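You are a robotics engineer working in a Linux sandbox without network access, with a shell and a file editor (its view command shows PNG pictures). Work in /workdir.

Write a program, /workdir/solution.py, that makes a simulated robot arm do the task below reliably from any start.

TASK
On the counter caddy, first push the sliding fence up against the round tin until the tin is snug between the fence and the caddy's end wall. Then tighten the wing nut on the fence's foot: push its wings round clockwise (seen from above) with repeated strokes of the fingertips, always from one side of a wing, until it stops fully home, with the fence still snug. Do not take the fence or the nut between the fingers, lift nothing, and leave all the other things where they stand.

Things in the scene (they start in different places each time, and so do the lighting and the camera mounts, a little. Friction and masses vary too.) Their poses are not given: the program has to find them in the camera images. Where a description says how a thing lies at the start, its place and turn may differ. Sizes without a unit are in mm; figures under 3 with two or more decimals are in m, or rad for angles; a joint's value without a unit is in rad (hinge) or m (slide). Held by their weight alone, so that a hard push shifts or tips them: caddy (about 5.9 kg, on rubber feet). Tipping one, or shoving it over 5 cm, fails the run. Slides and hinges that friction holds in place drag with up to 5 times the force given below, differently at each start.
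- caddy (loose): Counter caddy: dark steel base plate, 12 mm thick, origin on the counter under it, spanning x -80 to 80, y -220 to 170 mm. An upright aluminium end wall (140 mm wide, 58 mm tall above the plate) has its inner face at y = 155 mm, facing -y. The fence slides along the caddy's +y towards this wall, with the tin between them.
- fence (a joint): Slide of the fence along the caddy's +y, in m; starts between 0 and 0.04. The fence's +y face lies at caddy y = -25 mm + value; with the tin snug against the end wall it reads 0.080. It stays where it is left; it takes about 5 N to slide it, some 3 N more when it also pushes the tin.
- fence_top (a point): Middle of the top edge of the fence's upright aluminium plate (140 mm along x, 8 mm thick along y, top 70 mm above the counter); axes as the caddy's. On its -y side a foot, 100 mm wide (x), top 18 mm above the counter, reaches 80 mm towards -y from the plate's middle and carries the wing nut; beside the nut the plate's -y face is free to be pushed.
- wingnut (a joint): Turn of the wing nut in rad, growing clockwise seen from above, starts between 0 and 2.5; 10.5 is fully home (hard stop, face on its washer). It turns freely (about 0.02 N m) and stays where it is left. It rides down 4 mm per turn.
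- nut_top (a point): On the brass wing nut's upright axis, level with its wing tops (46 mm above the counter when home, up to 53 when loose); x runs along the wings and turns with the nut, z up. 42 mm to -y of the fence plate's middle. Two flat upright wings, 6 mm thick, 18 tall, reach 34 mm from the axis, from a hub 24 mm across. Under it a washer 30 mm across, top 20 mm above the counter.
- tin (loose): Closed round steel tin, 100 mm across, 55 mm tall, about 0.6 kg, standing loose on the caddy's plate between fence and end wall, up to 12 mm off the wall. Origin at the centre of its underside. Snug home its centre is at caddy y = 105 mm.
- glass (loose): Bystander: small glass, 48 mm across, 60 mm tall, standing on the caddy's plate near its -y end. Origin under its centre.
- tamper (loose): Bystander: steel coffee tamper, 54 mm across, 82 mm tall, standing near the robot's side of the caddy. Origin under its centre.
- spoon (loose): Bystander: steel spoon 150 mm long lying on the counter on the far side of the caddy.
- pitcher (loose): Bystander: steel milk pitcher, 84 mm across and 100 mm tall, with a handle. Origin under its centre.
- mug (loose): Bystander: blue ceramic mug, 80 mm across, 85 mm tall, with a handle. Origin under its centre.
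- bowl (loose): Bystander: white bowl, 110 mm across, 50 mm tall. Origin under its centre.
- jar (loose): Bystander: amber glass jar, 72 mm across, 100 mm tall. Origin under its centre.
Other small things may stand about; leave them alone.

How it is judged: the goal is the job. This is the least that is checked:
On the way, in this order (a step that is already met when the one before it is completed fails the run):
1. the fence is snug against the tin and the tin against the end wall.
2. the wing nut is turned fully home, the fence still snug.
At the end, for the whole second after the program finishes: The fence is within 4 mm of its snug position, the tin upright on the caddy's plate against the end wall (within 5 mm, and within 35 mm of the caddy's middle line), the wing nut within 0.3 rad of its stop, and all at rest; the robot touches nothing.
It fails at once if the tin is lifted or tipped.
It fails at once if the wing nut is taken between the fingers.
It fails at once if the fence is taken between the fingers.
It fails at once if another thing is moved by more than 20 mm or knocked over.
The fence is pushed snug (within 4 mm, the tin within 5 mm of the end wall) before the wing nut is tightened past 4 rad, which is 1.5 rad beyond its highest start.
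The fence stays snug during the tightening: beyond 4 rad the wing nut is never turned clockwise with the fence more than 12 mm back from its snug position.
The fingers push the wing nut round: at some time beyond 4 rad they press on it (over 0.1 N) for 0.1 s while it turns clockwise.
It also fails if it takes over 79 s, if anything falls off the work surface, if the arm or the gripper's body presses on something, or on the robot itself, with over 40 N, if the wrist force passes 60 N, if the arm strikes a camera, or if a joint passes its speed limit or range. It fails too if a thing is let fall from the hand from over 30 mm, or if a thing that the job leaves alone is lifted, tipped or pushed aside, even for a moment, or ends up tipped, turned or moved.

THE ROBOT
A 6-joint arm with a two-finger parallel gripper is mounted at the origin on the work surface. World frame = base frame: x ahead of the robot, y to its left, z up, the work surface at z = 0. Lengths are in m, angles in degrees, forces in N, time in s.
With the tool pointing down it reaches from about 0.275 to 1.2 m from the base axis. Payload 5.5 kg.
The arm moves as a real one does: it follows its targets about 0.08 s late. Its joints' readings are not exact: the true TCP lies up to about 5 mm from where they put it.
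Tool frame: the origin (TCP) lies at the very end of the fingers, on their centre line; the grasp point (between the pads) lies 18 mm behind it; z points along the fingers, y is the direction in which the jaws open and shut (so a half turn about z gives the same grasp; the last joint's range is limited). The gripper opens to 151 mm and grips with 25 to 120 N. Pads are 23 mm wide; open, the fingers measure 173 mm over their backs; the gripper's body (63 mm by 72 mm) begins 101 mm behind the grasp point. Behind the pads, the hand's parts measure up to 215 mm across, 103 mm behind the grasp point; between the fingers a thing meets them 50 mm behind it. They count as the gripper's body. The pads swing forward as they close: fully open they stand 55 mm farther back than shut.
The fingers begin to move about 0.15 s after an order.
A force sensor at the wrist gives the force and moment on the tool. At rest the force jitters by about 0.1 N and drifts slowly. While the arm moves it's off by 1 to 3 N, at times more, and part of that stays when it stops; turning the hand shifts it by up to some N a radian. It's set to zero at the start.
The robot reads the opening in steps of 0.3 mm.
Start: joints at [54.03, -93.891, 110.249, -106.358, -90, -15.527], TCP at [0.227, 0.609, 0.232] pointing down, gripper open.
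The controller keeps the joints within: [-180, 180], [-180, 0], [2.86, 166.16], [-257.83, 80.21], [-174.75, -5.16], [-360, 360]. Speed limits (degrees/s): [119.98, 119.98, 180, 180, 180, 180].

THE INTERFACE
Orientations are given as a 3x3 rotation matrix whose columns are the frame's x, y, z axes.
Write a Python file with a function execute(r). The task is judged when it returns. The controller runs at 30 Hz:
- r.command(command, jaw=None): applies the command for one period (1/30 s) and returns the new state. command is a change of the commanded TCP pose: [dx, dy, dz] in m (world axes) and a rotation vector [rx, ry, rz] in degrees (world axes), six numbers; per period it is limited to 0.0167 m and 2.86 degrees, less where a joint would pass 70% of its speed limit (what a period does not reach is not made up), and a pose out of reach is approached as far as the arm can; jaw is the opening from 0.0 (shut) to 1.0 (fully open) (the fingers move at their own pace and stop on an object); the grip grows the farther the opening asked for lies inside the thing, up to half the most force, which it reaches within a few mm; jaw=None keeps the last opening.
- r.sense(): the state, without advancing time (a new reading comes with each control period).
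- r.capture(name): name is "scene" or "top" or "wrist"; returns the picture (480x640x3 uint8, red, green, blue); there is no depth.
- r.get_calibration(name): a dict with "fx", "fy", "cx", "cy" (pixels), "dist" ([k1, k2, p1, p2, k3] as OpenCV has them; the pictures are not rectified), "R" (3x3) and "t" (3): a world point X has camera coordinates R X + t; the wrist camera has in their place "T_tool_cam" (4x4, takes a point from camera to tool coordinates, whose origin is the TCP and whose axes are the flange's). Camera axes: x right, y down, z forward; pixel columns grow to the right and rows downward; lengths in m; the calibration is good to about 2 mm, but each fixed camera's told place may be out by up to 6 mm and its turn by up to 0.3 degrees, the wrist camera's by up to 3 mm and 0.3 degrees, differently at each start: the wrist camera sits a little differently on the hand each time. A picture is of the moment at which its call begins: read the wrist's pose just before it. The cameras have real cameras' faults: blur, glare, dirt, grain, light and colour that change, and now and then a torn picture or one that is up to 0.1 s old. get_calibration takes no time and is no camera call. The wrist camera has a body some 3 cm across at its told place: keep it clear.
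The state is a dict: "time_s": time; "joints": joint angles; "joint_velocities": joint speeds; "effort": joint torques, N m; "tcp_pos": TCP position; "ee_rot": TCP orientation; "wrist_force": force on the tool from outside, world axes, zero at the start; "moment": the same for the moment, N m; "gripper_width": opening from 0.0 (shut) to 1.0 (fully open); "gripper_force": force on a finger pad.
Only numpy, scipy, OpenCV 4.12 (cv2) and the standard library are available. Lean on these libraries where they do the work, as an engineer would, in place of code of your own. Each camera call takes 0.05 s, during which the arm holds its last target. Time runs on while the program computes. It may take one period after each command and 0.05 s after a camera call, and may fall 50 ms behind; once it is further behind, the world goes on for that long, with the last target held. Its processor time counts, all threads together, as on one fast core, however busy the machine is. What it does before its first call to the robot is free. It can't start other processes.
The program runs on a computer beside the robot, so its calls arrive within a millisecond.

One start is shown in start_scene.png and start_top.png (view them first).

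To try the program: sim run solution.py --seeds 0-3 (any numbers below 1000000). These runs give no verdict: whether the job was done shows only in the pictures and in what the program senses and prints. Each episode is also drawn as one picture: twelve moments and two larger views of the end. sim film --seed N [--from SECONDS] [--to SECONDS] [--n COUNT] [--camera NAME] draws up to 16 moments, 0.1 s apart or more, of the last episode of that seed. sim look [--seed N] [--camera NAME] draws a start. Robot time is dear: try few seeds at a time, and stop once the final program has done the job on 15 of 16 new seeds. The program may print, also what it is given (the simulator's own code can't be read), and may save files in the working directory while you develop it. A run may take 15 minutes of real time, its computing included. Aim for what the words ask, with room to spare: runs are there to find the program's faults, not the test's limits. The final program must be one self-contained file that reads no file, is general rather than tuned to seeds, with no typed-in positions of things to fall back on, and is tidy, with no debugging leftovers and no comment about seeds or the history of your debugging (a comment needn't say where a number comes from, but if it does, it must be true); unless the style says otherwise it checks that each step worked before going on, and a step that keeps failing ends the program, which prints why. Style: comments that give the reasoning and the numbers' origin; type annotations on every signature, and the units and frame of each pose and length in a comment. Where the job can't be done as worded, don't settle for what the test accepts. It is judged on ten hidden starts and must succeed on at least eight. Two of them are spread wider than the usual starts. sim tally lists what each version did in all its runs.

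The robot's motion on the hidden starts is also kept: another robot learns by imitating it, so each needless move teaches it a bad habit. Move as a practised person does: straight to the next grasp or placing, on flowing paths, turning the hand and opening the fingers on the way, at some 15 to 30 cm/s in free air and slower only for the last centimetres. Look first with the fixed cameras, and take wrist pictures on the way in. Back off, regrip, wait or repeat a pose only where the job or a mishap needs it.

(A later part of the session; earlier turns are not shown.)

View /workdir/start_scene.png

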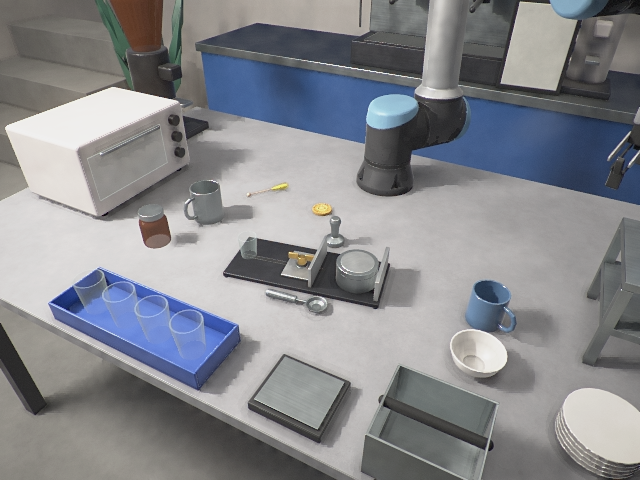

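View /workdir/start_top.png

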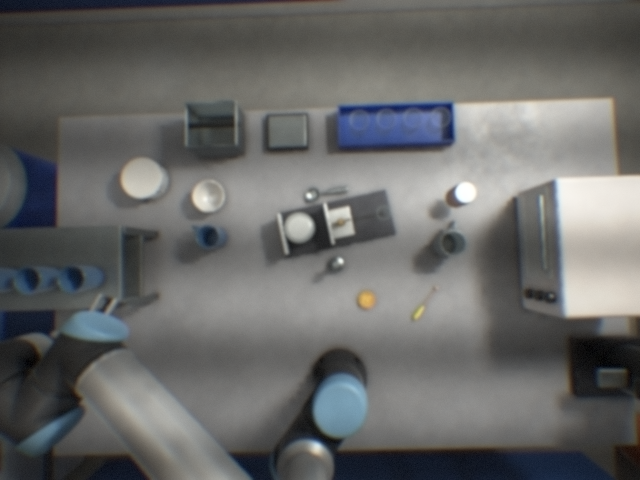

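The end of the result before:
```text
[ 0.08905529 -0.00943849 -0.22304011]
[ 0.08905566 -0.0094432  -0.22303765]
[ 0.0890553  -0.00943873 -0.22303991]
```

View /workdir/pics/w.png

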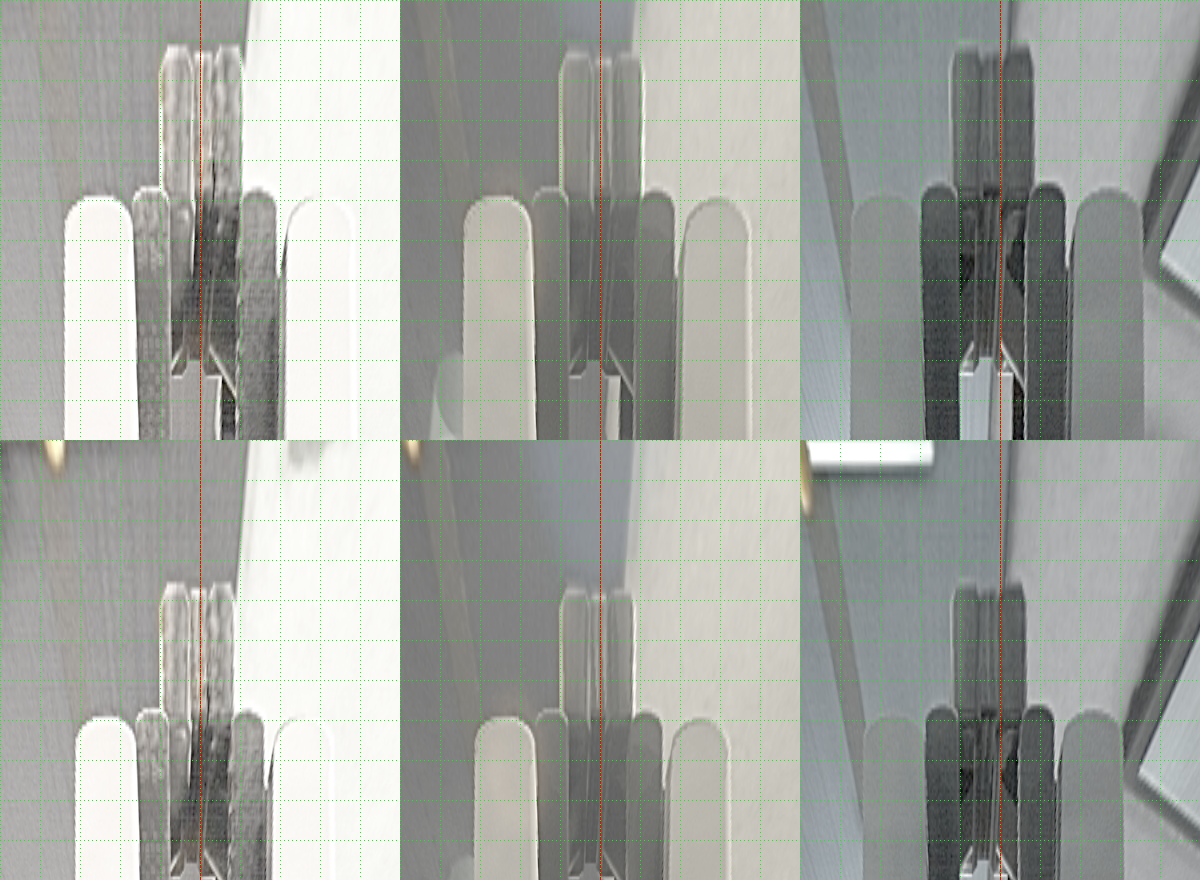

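```bash
cd /workdir; cat > solution.py <<'E'
"""Push the caddy's fence snug against the tin, then stroke its wing nut home.

The fixed cameras find the caddy; one wrist picture on the way in places the
nut and its wings. The shut fingertips then serve as a single pushing post:
they drive the fence until the wrist feels the tin on the end wall, and sweep
the wings round in half turns until it feels the nut's stop. A wrist picture
on the way out checks the result.

Lengths are in m, angles in rad, forces in N and times in s. Frames:
  world  the robot's base frame;
  caddy  origin on the counter under the caddy, the fence sliding along +y;
  nut    the caddy's axes, origin on the counter under the nut's axis.
A bearing is an angle about the nut's axis, clockwise seen from above, from +x.
"""
from dataclasses import dataclass, replace
from typing import Any, Callable, Optional

import cv2
import numpy as np
from scipy.ndimage import gaussian_filter1d
from scipy.optimize import least_squares
from scipy.spatial.transform import Rotation

Array = np.ndarray
State = dict[str, Any]

# The caddy, from the task's description (m, caddy frame).
PLATE_HALF_X, PLATE_END_Y, PLATE_TOP = 0.080, -0.220, 0.012
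WALL_Y, WALL_TOP = 0.155, 0.070
TIN_RADIUS, TIN_Y = 0.050, 0.099     # its centre lies between 93 and 105 mm
NUT_Y_AT_ZERO, SNUG_SLIDE = -0.071, 0.080   # nut axis: -25 - 4 - 42 mm + slide
# The fence and the nut, from the same description (m, nut frame).
FENCE_FACE_Y = 0.038                 # the plate's -y face: 42 - 4 mm
FOOT_HALF_X, FOOT_END_Y, FOOT_TOP = 0.050, -0.038, 0.018
WING_REACH, WING_HALF, HUB_RADIUS = 0.034, 0.003, 0.012
WING_Z = 0.042                       # about half way up the wings
NUT_HOME = 10.5                      # rad; the wings' bearing equals the turn, modulo pi
NUT_START_MID = 1.25                 # rad, middle of the starting range

# The shut fingertips (m, tool x and y): the pads' stated width, and the
# thickness of the pair as measured in the wrist picture.
TIP_HALF = np.array([0.0115, 0.0105])
# Tool axes in the caddy's: pointing down, jaws along the fence. The hand's
# narrow side then faces the fence, and the camera looks back over it at the nut.
TOOL_IN_CADDY = np.array([[0.0, 1.0, 0.0], [1.0, 0.0, 0.0], [0.0, 0.0, -1.0]])

# TCP places (m, nut frame).
PUSH_X = 0.055       # 10 mm clear of the wing tips, on the side away from the tamper
PUSH_Z = 0.042       # the fence's top edge still meets the 36 mm long pads
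STROKE_Z = 0.033     # 13 mm over the washer, 13 mm under the lowest wing top
HOP_Z = 0.064        # 11 mm over the highest wing top
STROKE_RADIUS = 0.033   # the tips' corner passes the hub by 5 mm and still meets a wing's face
LOOK_Z = 0.135
LOOK_BACK = 0.050    # from this far to -y of the nut, the hand does not hide the foot

PERIOD = 1 / 30
TRAVEL_SPEED, NEAR_SPEED, STROKE_SPEED, PUSH_SPEED = 0.30, 0.18, 0.10, 0.06   # m/s
FEEL_SPEED = 0.012   # m/s; the arm's 0.08 s lag then costs about 1 mm at a stop
ACCELERATION = 0.9   # m/s^2
BUMP_FORCE = 15.0    # N; the stiffest nut (0.1 N m) needs about 5 N, the sensor errs by 3 N
ROUNDS = 3           # looks and attempts before giving up


class StepFailed(Exception):
    """A step did not do what it should have; the message says how."""


@dataclass(frozen=True)
class Frame:
    """An upright frame: origin in m (world), yaw in rad about the world's z."""
    origin: Array
    yaw: float

    @property
    def axes(self) -> Array:
        c, s = np.cos(self.yaw), np.sin(self.yaw)
        return np.array([[c, -s, 0.0], [s, c, 0.0], [0.0, 0.0, 1.0]])

    def to_world(self, points: Any) -> Array:
        return np.asarray(points) @ self.axes.T + self.origin

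    def to_local(self, points: Any) -> Array:
        return (np.asarray(points) - self.origin) @ self.axes

    def slid(self, distance: float) -> "Frame":
        """The frame moved by distance (m) along its own y."""
        return replace(self, origin=self.to_world([0.0, distance, 0.0]))


# ------------------------------------------------------------------ seeing

class View:
    """A picture and its camera; a point X (m) has camera coordinates rot X + shift."""

    def __init__(self, image: Array, calibration: dict[str, Any], rot: Array, shift: Array) -> None:
        self.image, self.calibration = image, calibration
        self.rot, self.shift = np.asarray(rot), np.asarray(shift)
        # In log brightness an edge is as strong in dim light as in bright.
        self.log_grey = np.log(cv2.cvtColor(image, cv2.COLOR_RGB2GRAY).astype(np.float32) + 10)

    @property
    def centre(self) -> Array:
        return -self.rot.T @ self.shift

    def project(self, points: Array) -> Array:
        """Pixels of points (..., 3). cv2.projectPoints is too slow here: it also makes Jacobians."""
        cal = self.calibration
        k1, k2, p1, p2, k3 = cal["dist"]
        cam = points @ self.rot.T + self.shift
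        x, y = cam[..., 0] / cam[..., 2], cam[..., 1] / cam[..., 2]
        r2 = x * x + y * y
        radial = 1 + r2 * (k1 + r2 * (k2 + r2 * k3))
        u = x * radial + 2 * p1 * x * y + p2 * (r2 + 2 * x * x)
        v = y * radial + p1 * (r2 + 2 * y * y) + 2 * p2 * x * y
        return np.stack([cal["fx"] * u + cal["cx"], cal["fy"] * v + cal["cy"]], -1).astype(np.float32)

    def sample(self, layer: Array, points: Array) -> Array:
        """A layer of this picture at a grid of points (rows, columns, 3)."""
        return cv2.remap(layer, self.project(points), None, cv2.INTER_LINEAR,
                         borderMode=cv2.BORDER_REPLICATE)


def grid(xs: Any, ys: Any, zs: Any) -> Array:
    """A flat grid of points (rows, columns, 3); one of the three is a single value."""
    return np.stack(np.meshgrid(xs, ys, zs, indexing="ij"), -1).squeeze()


def fixed_view(r: Any, name: str) -> View:
    cal = r.get_calibration(name)
    return View(r.capture(name), cal, cal["R"], cal["t"])


def find_caddy(top: View, scene: View) -> Frame:
    """The caddy frame, to about 1 cm, by matching its edges over the counter.

    Both cameras vote on the dark plate's outline, since glare can wash it out
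    in either; the tin and the end wall, seen from the top, tell its ends apart.
    """
    cell, margin = 0.005, 48         # m; cells that hold the caddy at any turn
    xs, ys = np.arange(0.1, 1.0, cell), np.arange(-0.6, 0.6, cell)   # m, world

    def edges(view: View, z: float) -> Array:
        plan = cv2.GaussianBlur(view.sample(view.log_grey, grid(xs, ys, z)), (0, 0), 1.0)
        slope = np.array(np.gradient(plan))
        return slope / (np.hypot(*slope) + 0.04)     # all clear edges count alike

    layers = [edges(top, PLATE_TOP) + edges(scene, PLATE_TOP / 2), edges(top, WALL_TOP)]
    # Rows: layer, place (m, caddy frame), direction in which it gets brighter.
    model = [(0, side * PLATE_HALF_X, y, side, 0) for side in (-1, 1) for y in np.arange(-0.21, 0.161, 0.02)]
    for x in np.linspace(-0.07, 0.07, 11):
        model += [(0, x, PLATE_END_Y, 0, -1), (1, x, WALL_Y - 0.003, 0, 1)]   # blur widens the wall
    for a in np.linspace(0, 2 * np.pi, 16, endpoint=False):
        model.append((1, TIN_RADIUS * np.cos(a), TIN_Y + TIN_RADIUS * np.sin(a), -np.cos(a), -np.sin(a)))
    model = np.array(model)

    rows, cols = len(xs) - 2 * margin, len(ys) - 2 * margin
    best, caddy = 0.0, None
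    for yaw in np.radians(np.arange(-60, 61, 3)):
        turn = Frame(np.zeros(3), yaw).axes[:2, :2]
        places = np.rint(model[:, 1:3] @ turn.T / cell).astype(int) + margin
        normals = (model[:, 3:] @ turn.T).astype(np.float32)
        score = np.zeros((rows, cols), np.float32)
        for layer, (i, j), (nx, ny) in zip(model[:, 0].astype(int), places, normals):
            window = layers[layer][:, i:i + rows, j:j + cols]
            score += nx * window[0] + ny * window[1]
        i, j = np.unravel_index(score.argmax(), score.shape)
        if score[i, j] > best:
            best, caddy = score[i, j], Frame(np.array([xs[i + margin], ys[j + margin], 0.0]), yaw)
    if best < 0.6 * len(model):      # measured: the caddy scores over 0.8, wrong turns under 0.6
        raise StepFailed("the fixed cameras do not show the caddy")
    return caddy


def wrist_view(image: Array, calibration: dict[str, Any], state: State) -> tuple[View, Array]:
    """The wrist picture placed in the world, and a mask of where the shut hand hides it."""
    tool_from_cam = np.array(calibration["T_tool_cam"])
    rot = tool_from_cam[:3, :3].T
    in_tool = View(image, calibration, rot, -rot @ tool_from_cam[:3, 3])

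    # The camera may sit 3 mm to one side, most of the clearance at the hub. The
    # fingers' bright side plates show by how much: in the picture their inner
    # edges lie 17 mm either side of the centre line (m, tool frame).
    step = 0.00025
    ys = np.arange(-100, 101) * step
    strip = in_tool.sample(in_tool.log_grey, grid(0.020, ys, np.linspace(-0.085, -0.065, 20)))
    slope = gaussian_filter1d(strip.mean(axis=1), 3, order=1)
    apart = round(2 * 0.017 / step)
    aside = ys[np.argmax(slope[apart:] - slope[:-apart]) + apart // 2]

    # Outline of the hand's camera side, with 3 mm to spare (m, tool frame).
    half = np.array([[0.012, 0.014, 0.006], [0.020, 0.016, -0.048], [0.020, 0.036, -0.052],
                     [0.020, 0.045, -0.125], [0.020, 0.060, -0.180]])
    outline = np.vstack([half, half[::-1] * [1, -1, 1]]) + [0.0, aside, 0.0]
    hidden = cv2.fillPoly(np.zeros(image.shape[:2], np.uint8), [in_tool.project(outline).astype(np.int32)], 1)

    world_rot = rot @ state["ee_rot"].T
    centre = state["tcp_pos"] + state["ee_rot"] @ (tool_from_cam[:3, 3] - [0.0, aside, 0.0])
    return View(image, calibration, world_rot, -world_rot @ centre), hidden


def brass_map(view: View, frame: Frame, xs: Array, ys: Array) -> Array:
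    """How brass-coloured (0 to 1) the wings' plane is at xs, ys (m, in frame)."""
    rgb = view.sample(view.image, frame.to_world(grid(xs, ys, WING_Z))).astype(np.float32)
    warmth = (rgb[..., 0] - rgb[..., 2]) / (rgb.sum(axis=-1) + 30)
    # All around the nut is grey, so the median is the colour of the light.
    return np.clip((warmth - np.median(warmth) - 0.04) / 0.08, 0, 1)


def find_hub(view: View, caddy: Frame) -> Frame:
    """The nut frame, to a few mm: the fullest hub-sized patch of brass along the slide."""
    xs, ys = np.arange(-0.045, 0.045, 0.001), np.arange(-0.11, 0.05, 0.001)   # m, caddy frame
    size = round(2 * HUB_RADIUS / 0.001) + 1
    disc = cv2.getStructuringElement(cv2.MORPH_ELLIPSE, (size, size)).astype(np.float32)
    fill = cv2.filter2D(brass_map(view, caddy, xs, ys), -1, disc / disc.sum(), borderType=cv2.BORDER_CONSTANT)
    i, j = np.unravel_index(fill.argmax(), fill.shape)
    if fill[i, j] < 0.4:
        raise StepFailed("the wrist camera does not show the wing nut")
    return replace(caddy, origin=caddy.to_world([xs[i], ys[j], 0.0]))


def find_edge(view: View, hidden: Array, points: Array, brighter: Array, reach: float) -> tuple[Array, Array]:
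    """Where the picture brightens fastest, within reach (m) of each point (m, world).

    brighter holds each point's unit search direction (world). Returns the
    places found (m, world) and which of them the hand leaves in sight.
    """
    offsets = np.arange(-reach, reach, 0.0003)
    lines = points[:, None] + offsets[:, None] * brighter[:, None]
    along = np.cross(brighter, [0.0, 0.0, 1.0])[:, None]
    profile = np.mean([view.sample(view.log_grey, lines + d * along) for d in np.linspace(-0.003, 0.003, 5)], axis=0)
    peak = gaussian_filter1d(profile, 2, axis=1, order=1, mode="nearest").argmax(axis=1)
    return lines[np.arange(len(points)), peak], ~view.sample(hidden, lines).any(axis=1)


def fit_foot(view: View, hidden: Array, nut: Frame) -> Frame:
    """Refine the nut frame on the edges of the bright foot and of the dark plate.

    Their known widths also give the counter's height as the arm reckons it.
    """
    # Rows: place (m, nut frame), direction in which it gets brighter.
    model = [(x, FOOT_END_Y, FOOT_TOP, 0, 1, 0) for x in np.linspace(-0.044, 0.044, 14)]
    for side in (-1, 1):
        model += [(side * FOOT_HALF_X, y, FOOT_TOP, -side, 0, 0) for y in np.linspace(-0.032, 0.016, 10)]
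        model += [(side * PLATE_HALF_X, y, PLATE_TOP, side, 0, 0) for y in np.linspace(-0.07, 0.09, 10)]
    places, brighter = np.hsplit(np.array(model, float), 2)
    eye, noise = view.centre, 0.0005     # m, about half a pixel

    def misfit(pose: Array, found: Array, seen: Array) -> Array:
        frame = Frame(pose[:3], pose[3])
        start, rays = frame.to_local(eye), (found - eye) @ frame.axes
        hits = start + rays * ((places[:, 2] - start[2]) / rays[:, 2])[:, None]
        # The last term: the arm's own idea of the height is good to about 3 mm.
        return np.append(((hits - places) * brighter).sum(axis=1)[seen] / noise, pose[2] / 0.003)

    for reach in (0.008, 0.003):
        found, seen = find_edge(view, hidden, nut.to_world(places), brighter @ nut.axes.T, reach)
        fit = least_squares(misfit, [*nut.origin, nut.yaw], loss="soft_l1" if reach > 0.005 else "cauchy",
                            x_scale=[1, 1, 1, 20], ftol=1e-3, args=(found, seen))
        nut = Frame(fit.x[:3], fit.x[3])
    if np.sum(np.abs(fit.fun) < 2) < len(model) / 3:
        raise StepFailed("the fence's foot does not match the wrist picture")
    return nut


def read_slide(view: View, hidden: Array, nut: Frame, caddy: Frame) -> float:
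    """The fence's slide (m), from the nut's distance to the plate's -y end."""
    xs = np.linspace(-0.072, 0.072, 25)
    end_y = nut.to_local(caddy.to_world([0.0, PLATE_END_Y, 0.0]))[1]
    points = nut.to_world(grid(xs, end_y, PLATE_TOP))
    found, seen = find_edge(view, hidden, points, np.tile(-nut.axes[:, 1], (len(xs), 1)), 0.022)
    if seen.sum() < 3:
        raise StepFailed("the wrist camera does not show the plate's end")
    return float(PLATE_END_Y - NUT_Y_AT_ZERO - np.median(nut.to_local(found[seen])[:, 1]))


def read_wings(view: View, nut: Frame) -> float:
    """The wings' bearing (rad, modulo pi): the line through the brass outside the hub."""
    span = np.arange(-0.04, 0.04, 0.0007)    # m, nut frame
    points = grid(span, span, 0.0)[..., :2]
    radius = np.linalg.norm(points, axis=-1)
    wings = points[(brass_map(view, nut, span, span) > 0.5) & (radius > 0.019) & (radius < WING_REACH + 0.003)]
    if len(wings) < 80:                      # each wing covers about 180 cells
        raise StepFailed("the wrist camera does not show the nut's wings")
    dx, dy = cv2.fitLine(wings.astype(np.float32) * 1000, cv2.DIST_HUBER, 0, 0.01, 0.01).ravel()[:2]
    return float(np.arctan2(-dy, dx) % np.pi)


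# ------------------------------------------------------------------ moving

def plan(points: Array, speeds: Array, rounding: float) -> Array:
    """TCP targets, one per period, along a polyline (m) from rest to rest.

    speeds (m/s) limits each leg; corners are rounded over about rounding (m).
    """
    marks = np.append(0.0, np.cumsum(np.linalg.norm(np.diff(points, axis=0), axis=1)))
    run, step = np.linspace(0.0, marks[-1], int(marks[-1] / 0.0005) + 3, retstep=True)
    path = np.column_stack([np.interp(run, marks, axis) for axis in points.T])
    # Mirroring the path through its ends keeps them in place under the smoothing.
    pad = int(4 * rounding / step) + 1
    path = np.pad(path, ((pad, pad), (0, 0)), mode="reflect", reflect_type="odd")
    path = gaussian_filter1d(path, rounding / step, axis=0)[pad:-pad]
    leg = np.clip(np.searchsorted(marks, run) - 1, 0, len(speeds) - 1)
    run = np.append(0.0, np.cumsum(np.linalg.norm(np.diff(path, axis=0), axis=1) + 1e-9))
    bend = np.linalg.norm(np.gradient(np.gradient(path, run, axis=0), run, axis=0), axis=1)
    square = np.minimum(speeds[leg] ** 2, ACCELERATION / (bend + 1e-6))
    square[[0, -1]] = 0.0
    gain = 2 * ACCELERATION * run            # v^2 changes by at most 2 a s
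    square = np.minimum(np.minimum.accumulate(square - gain) + gain,
                        np.minimum.accumulate((square + gain)[::-1])[::-1] - gain)
    speed = np.sqrt(np.maximum(square, 1e-10))
    clock = np.append(0.0, np.cumsum(2 * np.diff(run) / (speed[1:] + speed[:-1])))
    ticks = np.linspace(0.0, clock[-1], int(np.ceil(clock[-1] / PERIOD)) + 1)[1:]
    return np.column_stack([np.interp(ticks, clock, axis) for axis in path.T])


Leg = tuple[Any, float]      # where it ends (m, in some frame) and its speed (m/s)


class Arm:
    """Keeps the commanded TCP pose (world) and moves it along paths, fingers shut."""

    def __init__(self, r: Any) -> None:
        self.r = r
        self.state = r.sense()
        self.target = np.array(self.state["tcp_pos"])
        self.target_rot = np.array(self.state["ee_rot"])
        self.force_zero = np.zeros(3)

    def force(self, frame: Frame) -> Array:
        """The force on the fingers (N, in frame's axes)."""
        return (self.state["wrist_force"] - self.force_zero) @ frame.axes

    def place(self, frame: Frame) -> Array:
        """Where the TCP is (m, in frame)."""
        return frame.to_local(self.state["tcp_pos"])

    def hold(self, periods: int) -> None:
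        for _ in range(periods):
            self.state = self.r.command(np.zeros(6), 0.0)

    def move(self, frame: Frame, legs: list[Leg], rounding: float = 0.004,
             until: Optional[Callable[[], bool]] = None) -> bool:
        """Follow legs (in frame), squaring the hand to frame on the way.

        Returns whether until() ended the move early.
        """
        points = np.vstack([self.target, frame.to_world([end for end, _ in legs])])
        targets = plan(points, np.array([speed for _, speed in legs]), rounding)
        turn = Rotation.from_matrix(frame.axes @ TOOL_IN_CADDY @ self.target_rot.T).as_rotvec()
        # The turn is eased over the move's first 80 %, and kept under the controller's 2.86 degrees a period.
        phase = np.clip(np.linspace(0.0, 1.25, len(targets) + 1), 0.0, 1.0)
        shares = np.minimum(np.diff(phase ** 2 * (3 - 2 * phase)), 0.045 / (np.linalg.norm(turn) + 1e-9))
        for target, share in zip(targets, shares):
            self.state = self.r.command(np.append(target - self.target, np.degrees(turn * share)), 0.0)
            self.target = target
            self.target_rot = Rotation.from_rotvec(turn * share).as_matrix() @ self.target_rot
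            if until is not None and until():
                return True
        return False

    def move_freely(self, frame: Frame, legs: list[Leg], rounding: float = 0.004) -> None:
        """A move that should meet no more resistance than the loose nut's."""
        if self.move(frame, legs, rounding, lambda: np.linalg.norm(self.force(frame)) > BUMP_FORCE):
            raise StepFailed("the fingers bumped into something")
E
cat > t2.py <<'E'
import pickle,glob,cv2,numpy as np,time
from solution import *
for f in sorted(glob.glob('d/p*.pkl')+glob.glob('d/h*.pkl')):
    p=pickle.load(open(f,'rb')); V=lambda n:View(p[n],p['c'+n],p['c'+n]['R'],p['c'+n]['t'])
    t=time.time(); c=find_caddy(V('top'),V('scene')); t=time.time()-t
    sc=V('scene'); h=find_hub(sc,c); 
    try: w=np.degrees(read_wings(sc,h))
    except StepFailed: w=-1
    print(c,round(t,3),c.to_local(h.origin).round(3),round(w))
    for s,im,_ in p.get('ims',[]):
        t=time.time();v,hid=wrist_view(im,p['cwrist'],s); h=find_hub(v,c); n=fit_foot(v,hid,h)
        try: sl=read_slide(v,hid,n,c)
        except StepFailed: sl=-1
        print('   ',(n.origin*1e3).round(1),np.degrees(n.yaw).round(2),(n.to_local(h.origin)*1e3).round(1),round(sl*1e3,1),np.degrees(read_wings(v,n)).round(1),round(time.time()-t,3))
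E
python3 t2.py
```

```text
Frame(origin=array([ 0.54, -0.01,  0.  ]), yaw=np.float64(-0.3665191429188092)) 0.1 [-0.006 -0.049  0.   ] 115
    [520.4 -53.2  -1.4] -19.2 [1.9 3.3 1.4] -1000.0 77.0 0.042
    [520.8 -53.   -1.3] -19.1 [1.7 3.  1.3] -1000.0 77.8 0.028
    [521.1 -52.8  -2. ] -19.21 [-0.6  2.8  2. ] -1000.0 75.6 0.021
Frame(origin=array([0.555, 0.025, 0.   ]), yaw=np.float64(-0.3141592653589793)) 0.082 [-0.003 -0.03   0.   ] 124
    [532.5 -15.7  -3.9] -16.25 [1.9 2.6 3.9] -1000.0 93.0 0.028
    [532.6 -15.4  -3.5] -16.15 [1.9 3.3 3.5] -1000.0 93.5 0.026
    [532.9 -15.4  -4. ] -16.38 [0.6 3.2 4. ] -1000.0 91.8 0.03
Frame(origin=array([0.615, 0.18 , 0.   ]), yaw=np.float64(0.3141592653589793)) 0.093 [ 0.002 -0.048  0.   ] 88
    [618.  126.1  -3.5] 18.06 [1.8 4.2 3.5] -1000.0 87.9 0.025
    [618.3 126.8  -2.8] 18.21 [2.3 3.6 2.8] -1000.0 88.0 0.022
    [617.9 126.9  -3.8] 18.18 [0.6 4.4 3.8] -1000.0 88.1 0.023
Frame(origin=array([ 0.54, -0.01,  0.  ]), yaw=np.float64(-0.3665191429188092)) 0.083 [-0.006 -0.049  0.   ] 115
Frame(origin=array([0.615, 0.18 , 0.   ]), yaw=np.float64(0.3141592653589793)) 0.103 [ 0.002 -0.048  0.   ] 88
Frame(origin=array([0.555, 0.025, 0.   ]), yaw=np.float64(-0.3141592653589793)) 0.092 [-0.003 -0.03   0.   ] 124
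Frame(origin=array([6.15000000e-01, 5.55111512e-16, 0.00000000e+00]), yaw=np.float64(0.05235987755982989)) 0.085 [ 0.01 -0.03  0.  ] 26
Frame(origin=array([0.525, 0.06 , 0.   ]), yaw=np.float64(-0.3141592653589793)) 0.083 [ 0.001 -0.047  0.   ] 32
Frame(origin=array([0.525, 0.065, 0.   ]), yaw=np.float64(-0.10471975511965978)) 0.084 [ 0.004 -0.022  0.   ] 62
Frame(origin=array([0.525, 0.03 , 0.   ]), yaw=np.float64(-0.15707963267948966)) 0.081 [ 0.013 -0.069  0.   ] 161
Frame(origin=array([0.61, 0.21, 0.  ]), yaw=np.float64(0.15707963267948966)) 0.084 [ 0.022 -0.042  0.   ] 9
Frame(origin=array([0.515, 0.18 , 0.   ]), yaw=np.float64(-0.20943951023931956)) 0.079 [ 0.002 -0.054  0.   ] 132
Frame(origin=array([0.57 , 0.005, 0.   ]), yaw=np.float64(0.15707963267948966)) 0.082 [ 0.    -0.035  0.   ] 19
Frame(origin=array([ 0.515, -0.05 ,  0.   ]), yaw=np.float64(-0.2617993877991494)) 0.087 [ 0.004 -0.042  0.   ] 31
Frame(origin=array([ 0.565, -0.07 ,  0.   ]), yaw=np.float64(-0.3141592653589793)) 0.088 [ 0.006 -0.037  0.   ] 54
```

```bash
cd /workdir; python3 - <<'E'
s=open('solution.py').read()
s=s.replace("""[0.020, 0.036, -0.052],
                     [0.020, 0.045, -0.125], [0.020, 0.060, -0.180]])""","""[0.020, 0.034, -0.052],
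                     [0.020, 0.034, -0.140], [0.020, 0.040, -0.180]])""")
s+='''

# ------------------------------------------------------------------ the job

def look(arm: Arm, caddy: Frame) -> tuple[View, Array, Frame]:
    """A wrist picture from where the hand is: the view, the hand's mask and the nut frame."""
    arm.hold(4)      # the arm is 0.08 s late, and a picture may be 0.1 s old
    for tries_left in (2, 1, 0):         # a picture is now and then torn
        arm.state = arm.r.sense()
        view, hidden = wrist_view(arm.r.capture("wrist"), arm.r.get_calibration("wrist"), arm.state)
        try:
            return view, hidden, fit_foot(view, hidden, find_hub(view, caddy))
        except StepFailed:
            if not tries_left:
                raise


def push_fence(arm: Arm, nut: Frame, travel: float) -> Frame:
    """Push the fence the expected travel (m), on to the stop; return the snug nut frame."""
    touch_y = FENCE_FACE_Y - TIP_HALF[0]         # m, nut frame: TCP when it meets the fence
    arm.force_zero = arm.state["wrist_force"]
    feel_from = touch_y + travel - 0.006
    log = []
    def rec():
        log.append((arm.state["time_s"], *(arm.place(nut)*1e3), nut.to_local(arm.target)[1]*1e3, *arm.force(nut)))
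    drags = []

    def blocked() -> bool:
        rec()
        drags.append(-arm.force(nut)[1])
        return np.linalg.norm(arm.force(nut)) > 36.0

    arm.move(nut, [([PUSH_X, touch_y - 0.018, PUSH_Z], NEAR_SPEED), ([PUSH_X, touch_y - 0.004, PUSH_Z], NEAR_SPEED),
                   ([PUSH_X, feel_from, PUSH_Z], PUSH_SPEED)], 0.005, blocked)
    drag = np.median(drags[-10:])
    ok = arm.move(nut, [([PUSH_X, feel_from + 0.018, PUSH_Z], FEEL_SPEED)], until=lambda: blocked() or drags[-1] > drag + 10)
    for _ in range(4): arm.hold(1); rec()
    print(np.round(log[10:], 1), drag, ok, travel, arm.place(nut)[1] - touch_y)
    return nut.slid(arm.place(nut)[1] - touch_y)


def ring(bearing: float, z: float = STROKE_Z) -> Array:
    return np.array([STROKE_RADIUS * np.cos(bearing), -STROKE_RADIUS * np.sin(bearing), z])


def lead(wing: float) -> float:
    """By how much (rad) a wing at this bearing leads the TCP that pushes it."""
    return float(np.arcsin((WING_HALF + TIP_HALF @ np.abs([np.cos(wing), np.sin(wing)])) / STROKE_RADIUS))


def execute(r: Any) -> None:
    np.set_printoptions(suppress=True, linewidth=200, threshold=100000)
    arm = Arm(r)
    caddy = find_caddy(fixed_view(r, "top"), fixed_view(r, "scene"))
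    above = np.array([PUSH_X, NUT_Y_AT_ZERO - 0.015, LOOK_Z])
    arm.move_freely(caddy, [(above, TRAVEL_SPEED)])
    view, hidden, nut = look(arm, caddy)
    slide, wing = read_slide(view, hidden, nut, caddy), read_wings(view, nut)
    print(nut, slide, np.degrees(wing), arm.state["time_s"])
    nut = push_fence(arm, nut, SNUG_SLIDE - slide)
    end = NUT_HOME % np.pi + np.pi
    log = []
    def rec():
        p = arm.place(nut)
        log.append((arm.state["time_s"], *(p*1e3), np.degrees(np.arctan2(-p[1], p[0])) % 360, *arm.force(nut)))
        return np.linalg.norm(arm.force(nut)) > 14
    for k in range(3):
        a = wing - lead(wing) - 0.3
        b = end - lead(end) - (0.2 if k == 2 else 0)
        legs = [([PUSH_X, 0.016, PUSH_Z], NEAR_SPEED)] if k == 0 else [(ring(last - 0.1, HOP_Z + .002), NEAR_SPEED), (ring(a, HOP_Z + .002), NEAR_SPEED)]
        legs += [(ring(x), STROKE_SPEED) for x in np.linspace(a, b, 30)]
        arm.move(nut, legs, 0.003, rec if k else lambda: rec() and len(log) > 8)
        wing, last = end - np.pi, b
    arm.move(nut, [(ring(x), FEEL_SPEED) for x in np.linspace(b, b + .5, 10)[1:]], 0.002, rec)
    for _ in range(4): arm.hold(1); rec()
    print(np.round(log[::2], 1), np.degrees(end - lead(end)))
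    p = arm.place(nut)
    arm.move(nut, [([p[0] - .002, p[1] - .004, HOP_Z], NEAR_SPEED), ([p[0], -LOOK_BACK, LOOK_Z], NEAR_SPEED)])
    view, hidden, n2 = look(arm, caddy)
    print(nut.to_local(n2.origin), np.degrees(read_wings(view, n2)))
    cv2.imwrite("pics/end.png", view.image[..., ::-1])
'''
open('solution.py','w').write(s)
E
python3 t2.py | head -12; sim run solution.py --seeds 0
```

```text
Frame(origin=array([ 0.54, -0.01,  0.  ]), yaw=np.float64(-0.3665191429188092)) 0.099 [-0.006 -0.049  0.   ] 115
    [520.4 -53.2  -1.4] -19.2 [1.9 3.3 1.4] 28.9 77.0 0.034
    [520.8 -53.   -1.3] -19.1 [1.7 3.  1.3] 28.6 77.8 0.021
    [521.1 -52.9  -2.1] -19.23 [-0.6  2.8  2.1] -1000.0 75.6 0.019
Frame(origin=array([0.555, 0.025, 0.   ]), yaw=np.float64(-0.3141592653589793)) 0.083 [-0.003 -0.03   0.   ] 124
    [532.5 -15.7  -3.9] -16.25 [1.9 2.6 3.9] 33.8 93.0 0.021
    [532.6 -15.4  -3.5] -16.15 [1.9 3.3 3.5] 33.8 93.5 0.02
    [532.9 -15.4  -4. ] -16.38 [0.6 3.2 4. ] -1000.0 91.8 0.02
Frame(origin=array([0.615, 0.18 , 0.   ]), yaw=np.float64(0.3141592653589793)) 0.081 [ 0.002 -0.048  0.   ] 88
    [618.  126.1  -3.5] 18.06 [1.8 4.2 3.5] 35.5 87.9 0.021
    [618.3 126.8  -2.8] 18.21 [2.3 3.6 2.8] 32.7 88.0 0.02
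    [617.9 126.9  -3.8] 18.18 [0.6 4.4 3.8] -1000.0 88.1 0.022
seed 0: ran (16.3 s)
  peaks (forces smoothed over 0.04 s; joint_speed as a share of its limit): {'wrist_N': 25.56, 'joint_speed': 0.32}
  printed:
    Frame(origin=array([ 0.52048244, -0.05301018, -0.00129394]), yaw=np.float64(-0.33560558308897276)) 0.02885626617315387 76.5739679548758 3.2333
    [[  3.6  56.3 -24.7 105.8 -19.   -0.6   0.1   0. ]
     [  3.7  56.1 -22.  100.5 -16.3  -0.2   0.3   0.5]
     [  3.7  56.  -19.3  95.3 -13.6  -0.3   0.    0.2]
     [  3.8  55.9 -16.5  90.  -10.9  -0.2   0.4   0. ]
     [  3.8  55.8 -13.8  84.8  -8.1   0.   -0.1   0.8]
     [  3.8  55.7 -11.1  79.6  -5.4   0.6   0.5   0.4]
     [  3.8  55.6  -8.4  74.4  -2.7   0.2   0.2   0.6]
     [  3.9  55.5  -5.6  69.1   0.    0.3   0.3   0.3]
     [  3.9  55.4  -2.9  63.9   2.7  -0.    0.5  -0.4]
     [  4.   55.3  -0.2  58.8   5.1  -0.2   0.8  -0.4]
     [  4.   55.2   2.3  54.    7.3  -0.5   0.5  -0.2]
     [  4.   55.    4.8  49.8   9.7  -0.7   0.9  -1.1]
     [  4.   54.7   7.2  46.5  12.6  -0.2  -0.1  -1.4]
     [  4.1  54.6   9.8  44.2  16.6   0.   -1.1  -1.2]
     [  4.1  54.6  12.9  42.9  20.1   0.3  -0.6  -0.8]
     [  4.2  54.6  16.3  42.2  22.6  -0.1   0.6  -0.5]
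     [  4.2  54.7  19.3  41.9  24.6   0.1   0.7  -0.1]
     [  4.2  54.8  22.   41.9  26.5   0.3   0.7   0.5]
     [  4.2  54.9  24.2  41.9  28.5   0.2   0.3   0.6]
     [  4.3  54.9  26.3  41.9  30.5  -0.    0.4   0.1]
     [  4.3  55.   27.8  41.9  32.4  -0.9 -12.8   0.4]
     [  4.4  55.   29.4  42.   34.4  -0.8 -12.9  -0.2]
     [  4.4  55.   31.3  42.   36.4  -1.2 -12.4  -0.2]
     [  4.4  55.   33.2  42.   38.3  -0.9 -12.1  -0.3]
     [  4.4  55.   35.2  42.   40.3  -0.1 -12.   -0.7]
     [  4.5  55.   37.1  42.   42.2  -0.2 -12.   -0.6]
     [  4.5  55.   39.1  42.   44.2   0.2 -12.3  -0.8]
     [  4.6  55.1  41.   42.   46.2   0.5 -11.8  -1. ]
     [  4.6  55.1  43.   42.   48.1   0.7 -12.2  -1.1]
     [  4.6  55.1  44.9  42.   50.1   0.6 -12.5  -1.2]
     [  4.6  55.1  46.9  42.   52.1   1.  -12.2  -1.4]
     [  4.7  55.1  48.8  42.   54.    0.8 -12.9  -1. ]
     [  4.7  55.1  50.8  42.   56.    1.1 -12.4  -1.3]
     [  4.8  55.1  52.8  42.   57.9   1.3 -12.8  -1.2]
     [  4.8  55.1  54.7  42.   59.9   1.2 -12.6  -1.8]
     [  4.8  55.2  56.7  42.   61.9   1.5 -12.3  -1.8]
     [  4.8  55.2  58.6  42.   63.8   1.9 -12.6  -2. ]
     [  4.9  55.2  60.6  42.   65.8   1.9 -12.4  -1.7]
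     [  4.9  55.2  62.6  42.   67.8   2.1 -12.   -1.8]
     [  5.   55.2  64.5  42.   69.7   2.1 -12.   -2.1]
     [  5.   55.2  66.5  42.   71.2   2.4 -11.7  -2.1]
     [  5.   55.2  68.2  42.   71.6   2.5 -11.2  -2.5]
     [  5.   55.2  69.4  42.   71.8   2.5 -11.   -2.5]
     [  5.1  55.2  70.2  42.   72.    2.7 -11.3  -2.6]
     [  5.1  55.2  70.7  42.   72.4   2.4 -11.8  -2.4]
     [  5.2  55.2  71.   42.   72.7   2.2 -12.1  -2.4]
     [  5.2  55.2  71.3  42.   73.1   2.5 -12.2  -2.4]
     [  5.2  55.2  71.7  42.   73.5   2.6 -12.2  -2. ]
     [  5.2  55.2  72.1  42.   73.9   2.5 -12.5  -2.2]
     [  5.3  55.2  72.4  42.   74.3   2.7 -12.   -2.3]
     [  5.3  55.2  72.8  42.   74.7   2.6 -12.   -2.5]
     [  5.4  55.2  73.2  42.   75.1   2.6 -11.7  -2. ]
     [  5.4  55.2  73.6  42.   75.5   2.6 -11.7  -2.3]
     [  5.4  55.2  74.   42.   75.9   2.5 -11.8  -2.6]
     [  5.4  55.2  74.4  42.   76.3   2.6 -12.   -2.2]
     [  5.5  55.2  74.8  42.   76.7   2.7 -12.   -2.4]
     [  5.5  55.2  75.2  42.   77.1   2.6 -12.2  -2.2]
     [  5.6  55.2  75.6  42.   77.5   2.8 -11.8  -2.1]
     [  5.6  55.2  75.9  42.   77.9   2.6 -13.   -2.2]
     [  5.6  55.2  76.3  42.   78.3   2.5 -12.9  -2.1]
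     [  5.6  55.3  76.7  42.   78.7   2.4 -12.9  -2.1]
     [  5.7  55.3  77.1  42.   79.1   2.9 -12.8  -2.1]
     [  5.7  55.3  77.5  42.   79.5   2.9 -13.   -2.4]
     [  5.8  55.3  77.9  42.   79.9   3.  -13.   -2.3]
     [  5.8  55.3  78.3  42.   80.2   2.9 -13.1  -2.2]
     [  5.8  55.3  78.6  42.   80.6   2.9 -12.7  -2.3]
     [  5.8  55.3  79.   42.   81.    2.8 -13.4  -2.3]
     [  5.9  55.3  79.2  42.   81.4   2.3 -19.8  -1. ]
     [  5.9  55.3  79.3  42.   81.8   2.  -23.1  -0.4]
     [  6.   55.3  79.4  42.   81.8   1.6 -26.1   0.2]
     [  6.   55.3  79.4  42.   81.8   1.  -26.4   0.5]
     [  6.   55.3  79.6  42.   81.8   0.8 -23.3   0.5]
     [  6.   55.3  79.7  42.   81.8   0.8 -23.5   0.5]] 12.342819109456364 True 0.05114373382684613 0.053205203764003325
    [[  6.1  55.3  26.5  42.  334.4   0.9 -22.9   0.3]
     [  6.2  55.3  26.   42.  334.8   2.7  -6.7  -2.8]
     [  6.2  55.1  23.5  42.  336.9   0.2   1.1   0.6]
     [  6.3  54.3  17.6  41.8 342.    0.2  -0.1   0.7]
     [  6.4  51.5  12.   40.8 346.9   0.2   0.1   1. ]
     [  6.4  47.6   6.8  39.5 351.9  -0.7   0.2   0.1]
     [  6.5  43.5   1.8  38.1 357.7  -0.5   0.    0.4]
     [  6.6  39.4  -3.3  36.7   4.7  -0.5  -0.3   0.2]
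     [  6.6  35.3  -8.3  35.4  13.2  -0.4   0.6   0.4]
     [  6.7  31.3 -13.3  34.1  23.1   0.5   0.6   0.4]
     [  6.8  27.2 -18.5  33.2  34.2   0.1   0.2   0.3]
     [  6.8  22.8 -23.3  33.   45.6   0.9   0.4   0.1]
     [  6.9  17.8 -27.4  33.1  57.    1.1   0.7   1. ]
     [  7.   12.  -30.3  33.1  68.3   1.3   0.7   0.7]
     [  7.    5.8 -32.1  33.1  79.8   1.3   0.1   0.4]
     [  7.1  -0.7 -32.6  33.1  91.3   1.3   0.1   0.4]
     [  7.2  -7.3 -31.7  33.1 102.9   1.   -0.    0.8]
     [  7.2 -13.5 -29.6  33.1 114.4   0.5  -0.2   0.1]
     [  7.3 -19.1 -26.3  33.1 125.9   0.7  -0.6   0.1]
     [  7.4 -24.  -21.9  33.1 137.6   0.4  -0.6   0.7]
     [  7.4 -27.9 -16.7  33.1 149.1  -0.5  -0.8   0.4]
     [  7.5 -30.7 -10.8  33.1 160.6   0.3  -0.8   0.2]
     [  7.6 -32.2  -4.4  33.1 172.2   0.   -0.7   0.3]
     [  7.6 -32.5   2.1  33.  183.7  -0.6  -0.8   0.2]
     [  7.7 -31.5   8.5  33.  195.1  -1.1  -0.3   0.5]
     [  7.8 -29.9  13.4  33.  204.2  -0.3   0.8   0.3]
     [  7.8 -29.1  15.5  33.3 208.1   0.    0.6  -0.8]
     [  7.9 -29.3  15.8  35.3 208.3  -0.1   0.6  -1. ]
     [  8.  -29.7  15.3  41.  207.3  -0.4   0.6  -1.1]
     [  8.  -29.9  14.5  50.  205.9  -0.3  -0.2   0.5]
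     [  8.1 -29.7  13.8  58.7 204.9  -0.6   0.7   2.1]
     [  8.2 -28.5  13.   63.9 204.5  -1.8   0.4   1.9]
     [  8.2 -24.8  11.6  65.8 205.   -2.3   0.8   1.2]
     [  8.3 -17.4   9.1  66.1 207.7  -1.4   0.9   0.3]
     [  8.4  -7.2   5.8  66.1 219.2  -0.8  -0.5   0.9]
     [  8.4   4.1   2.2  66.1 331.9  -0.5   0.1   0.7]
     [  8.5  15.3  -1.4  66.1   5.1   0.7  -0.3   0.8]
     [  8.6  24.3  -4.3  66.   10.    1.4  -0.3   0.5]
     [  8.6  29.9  -6.   65.1  11.4   1.4  -0.9   1.2]
     [  8.7  32.3  -6.7  61.8  11.8   0.7  -0.2   1.3]
     [  8.8  32.6  -6.9  55.8  11.9   0.4   0.6   0.7]
     [  8.8  32.5  -6.9  49.1  11.9  -0.4   0.5  -0.2]
     [  8.9  32.3  -6.9  42.5  12.   -0.2   0.5  -0.2]
     [  9.   32.   -7.4  36.8  13.1  -0.6   0.5  -1. ]
     [  9.   30.9 -10.   33.7  17.9   0.3   1.3  -0.4]
     [  9.1  28.9 -14.8  33.   27.2   0.4   0.9   0.4]
     [  9.2  25.4 -20.2  32.9  38.4   1.1   1.    0.5]
     [  9.2  21.  -24.9  33.   49.9   0.9  -0.2   0.1]
     [  9.3  15.6 -28.6  33.   61.5   1.2   0.4   0.3]
     [  9.4   9.6 -31.2  33.1  72.9   1.9   0.7   0.2]
     [  9.4   3.1 -32.4  33.1  84.5   1.3  -0.1   0.5]
     [  9.5  -3.5 -32.3  33.1  96.1   1.2  -0.3   0.6]
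     [  9.6  -9.9 -31.   33.1 107.8   1.   -0.4   0.1]
     [  9.6 -15.9 -28.3  33.2 119.3   1.3  -0.5   0.7]
     [  9.7 -21.3 -24.5  33.1 131.1   0.4  -1.    0.5]
     [  9.8 -25.9 -19.7  33.1 142.8   0.   -1.1   0.3]
     [  9.8 -29.3 -14.   33.  154.4   0.3  -0.9   0. ]
     [  9.9 -31.5  -7.9  33.1 166.   -0.2  -1.5   0.3]
     [ 10.  -32.5  -1.4  33.  177.6  -0.6  -0.9   0.2]
     [ 10.  -32.2   5.2  33.  189.2  -1.3  -0.5  -0.2]
     [ 10.1 -30.7  11.2  33.  200.1  -0.2   0.9   0.3]
     [ 10.2 -29.3  14.8  33.1 206.8   0.3   1.1  -0.1]
     [ 10.2 -29.2  15.8  33.9 208.4  -0.5   0.3  -1.5]
     [ 10.3 -29.5  15.6  37.7 207.8  -0.    0.2  -1.5]
     [ 10.4 -29.9  14.9  45.3 206.5  -0.1  -0.3  -1. ]
     [ 10.4 -29.9  14.1  54.7 205.3  -0.5   0.5   1.8]
     [ 10.5 -29.3  13.4  61.8 204.6  -0.6   0.6   2.2]
     [ 10.6 -27.   12.4  65.2 204.6  -1.6   0.8   1.7]
     [ 10.6 -21.5  10.5  66.  206.   -1.6   0.5   0.8]
     [ 10.7 -12.5   7.6  66.1 211.1  -0.5   0.6   1.3]
     [ 10.8  -1.5   4.   66.1 249.4  -0.4  -0.4   1. ]
     [ 10.8   9.8   0.4  66.1 357.8   0.2  -0.7   0.3]
     [ 10.9  20.2  -3.   66.1   8.3   1.2  -0.3   0.8]
     [ 11.   27.6  -5.3  65.8  10.9   2.   -0.4   0.8]
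     [ 11.   31.4  -6.5  63.8  11.7   1.2  -0.2   1.9]
     [ 11.1  32.6  -6.8  58.9  11.8   0.3  -0.2   0.5]
     [ 11.2  32.5  -6.9  52.5  11.9  -0.6   0.2   0.1]
     [ 11.2  32.4  -6.9  45.7  12.   -0.9   0.5  -0.4]
     [ 11.3  32.2  -7.   39.3  12.3  -0.3   0.6  -0.5]
     [ 11.4  31.6  -8.4  34.8  14.9  -0.1   1.5  -0.9]
     [ 11.4  30.  -12.3  33.2  22.2   0.9   1.4  -0.6]
     [ 11.5  27.3 -17.6  32.9  32.8   0.7   1.2  -0.4]
     [ 11.6  23.3 -22.7  33.   44.2   0.9   0.6   0.3]
     [ 11.6  18.3 -27.   33.   55.8   0.6   0.1   0.5]
     [ 11.7  12.6 -30.1  33.1  67.3   1.8   0.4   0.9]
     [ 11.8   6.4 -32.   33.1  78.8   1.9  -0.3   0.4]
     [ 11.8  -0.2 -32.6  33.1  90.4   1.1  -0.5   0.4]
     [ 11.9  -6.8 -31.8  33.1 102.1   1.1  -0.9  -0. ]
     [ 12.  -13.1 -29.8  33.1 113.7   1.7  -0.6  -0. ]
     [ 12.  -18.8 -26.5  33.1 125.3   0.6  -1.1  -0.2]
     [ 12.1 -23.8 -22.1  33.1 137.1   0.2  -0.6   0.3]
     [ 12.2 -27.8 -16.9  33.1 148.7   0.6  -0.6   0.2]
     [ 12.2 -30.6 -10.9  33.1 160.3   0.2  -1.4   0.6]
     [ 12.3 -32.2  -4.6  33.1 171.9  -0.4  -0.9   0.2]
     [ 12.4 -32.5   2.   33.  183.5  -0.3   0.1   0.3]
     [ 12.4 -31.9   7.2  33.  192.7  -0.7   1.    0.1]
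     [ 12.5 -31.5   9.6  33.  196.9  -0.1   0.3   0.5]
     [ 12.6 -31.3  10.4  33.  198.3  -0.1  -0.4   0.6]
     [ 12.6 -31.1  11.   33.  199.5  -0.1  -0.5   0.6]
     [ 12.7 -30.8  11.7  33.  200.8  -0.2  -0.6   0.2]
     [ 12.8 -30.5  12.4  33.  202.2  -0.4  -0.6   0.6]
     [ 12.8 -30.2  13.2  33.  203.6  -0.2  -0.5   0.2]
     [ 12.9 -29.9  13.9  33.  205.   -0.3  -0.4   0.5]
     [ 13.  -29.5  14.6  33.  206.3  -0.3  -0.7   0.4]
     [ 13.  -29.1  15.3  33.  207.7   0.1  -0.6   0.4]
     [ 13.1 -28.8  16.   33.  209.1  -0.1  -0.4   0.7]
     [ 13.2 -28.4  16.7  33.  210.5  -0.   -0.5   0.4]
     [ 13.2 -28.   17.4  33.  211.8  -0.4  -0.6   0.6]
     [ 13.3 -27.5  18.   33.  213.2  -0.4  -0.8   0.3]
     [ 13.4 -27.1  18.7  33.  214.6  -0.8  -1.6   0.6]
     [ 13.4 -26.8  19.1  32.9 215.6  -2.3  -4.4   0.8]
     [ 13.5 -26.5  19.8  32.8 216.7  -4.6  -3.6   1.3]
     [ 13.6 -26.2  20.3  32.7 217.7  -6.1  -5.5   2. ]
     [ 13.6 -26.   20.8  32.5 218.7  -7.8  -7.1   2.6]
     [ 13.7 -25.7  21.2  32.4 219.6  -9.4  -9.4   3.5]
     [ 13.8 -25.4  21.7  32.3 220.5 -11.4 -11.2   4.3]
     [ 13.8 -25.3  21.8  32.2 220.8 -12.  -11.6   4.9]] 209.15797329499625
    [ 0.00020679 -0.00034344 -0.00149994] 62.30700734485064
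seed 0 drawn, picture: /workdir/pics/film_16_0.png
1 run
```

View /workdir/pics/film_16_0.png

```bash
cd /workdir; python3 - <<'E'
import pickle,glob,numpy as np
from solution import *
p=pickle.load(open(sorted(glob.glob('d/p*.pkl'))[0],'rb'))
c=p['cwrist'];T=c['T_tool_cam'];s=p['s']
o=s['tcp_pos']+s['ee_rot']@T[:3,3]; d=s['ee_rot']@T[:3,:3]@[(421-c['cx'])/c['fx'],(190-c['cy'])/c['fy'],1]
V=View(p['top'],p['ctop'],p['ctop']['R'],p['ctop']['t'])
for z in (.1,.15,.18,.2,.22,.25):
    P=o+d*(z-o[2])/d[2]; print(P.round(3),V.project(P))
cv2.imwrite('pics/w.png',cv2.resize(p['top'][200:360,0:200,::-1],None,fx=4,fy=4))
E
```

View /workdir/pics/w.png

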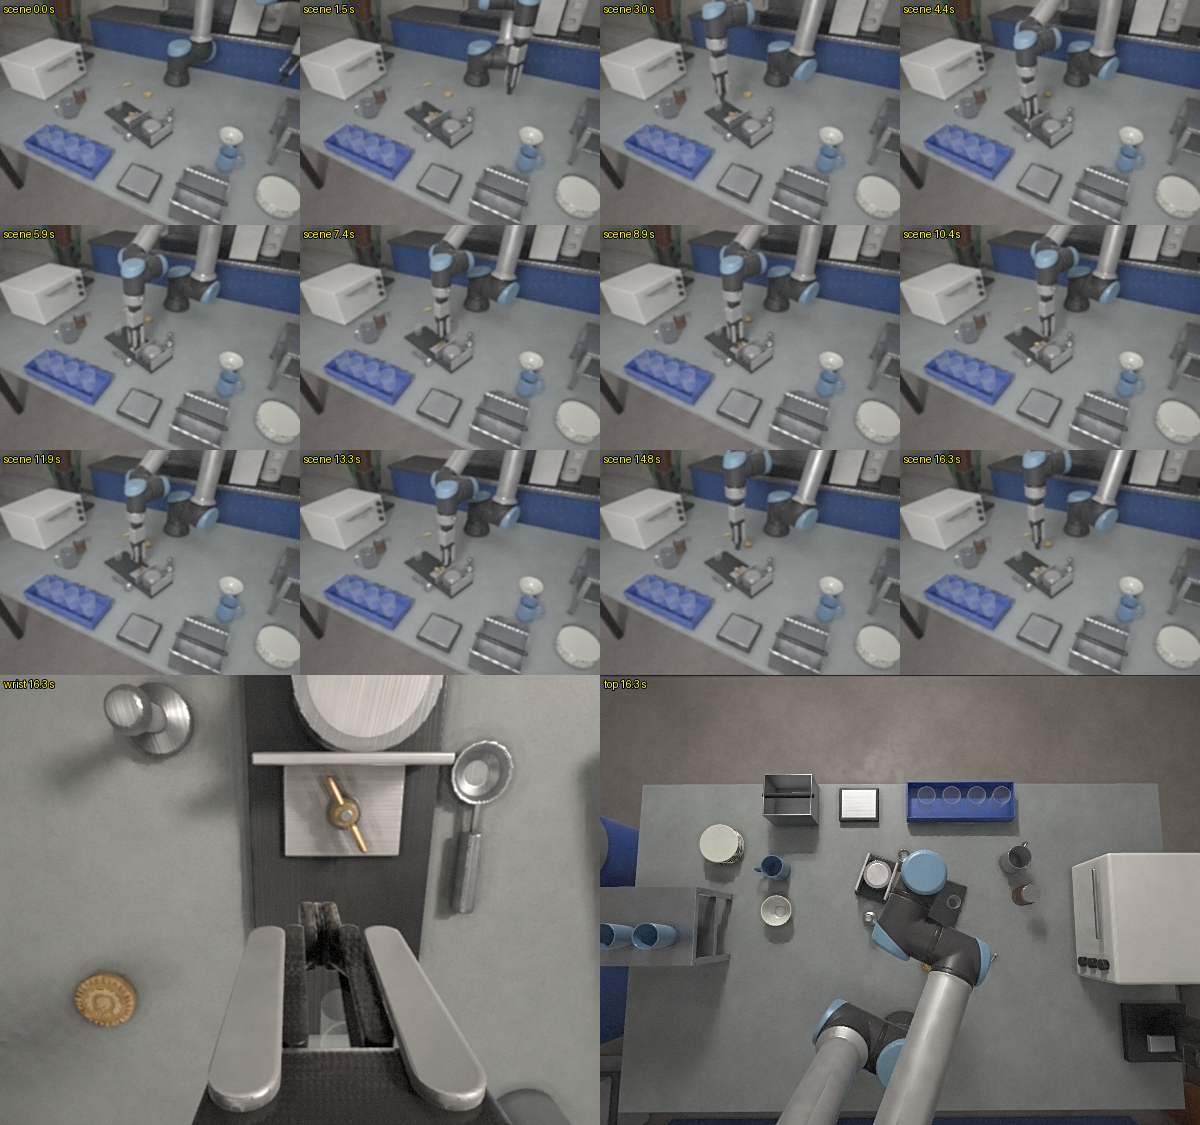

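```text
[0.298 0.594 0.1  ] [142.75182 302.17   ]
[0.291 0.608 0.15 ] [128.95123 305.94922]
[0.287 0.617 0.18 ] [120.00943 308.39786]
[0.284 0.622 0.2  ] [113.74454 310.11346]
[0.282 0.628 0.22 ] [107.219   311.90042]
[0.277 0.637 0.25 ] [ 96.90528 314.72476]
```

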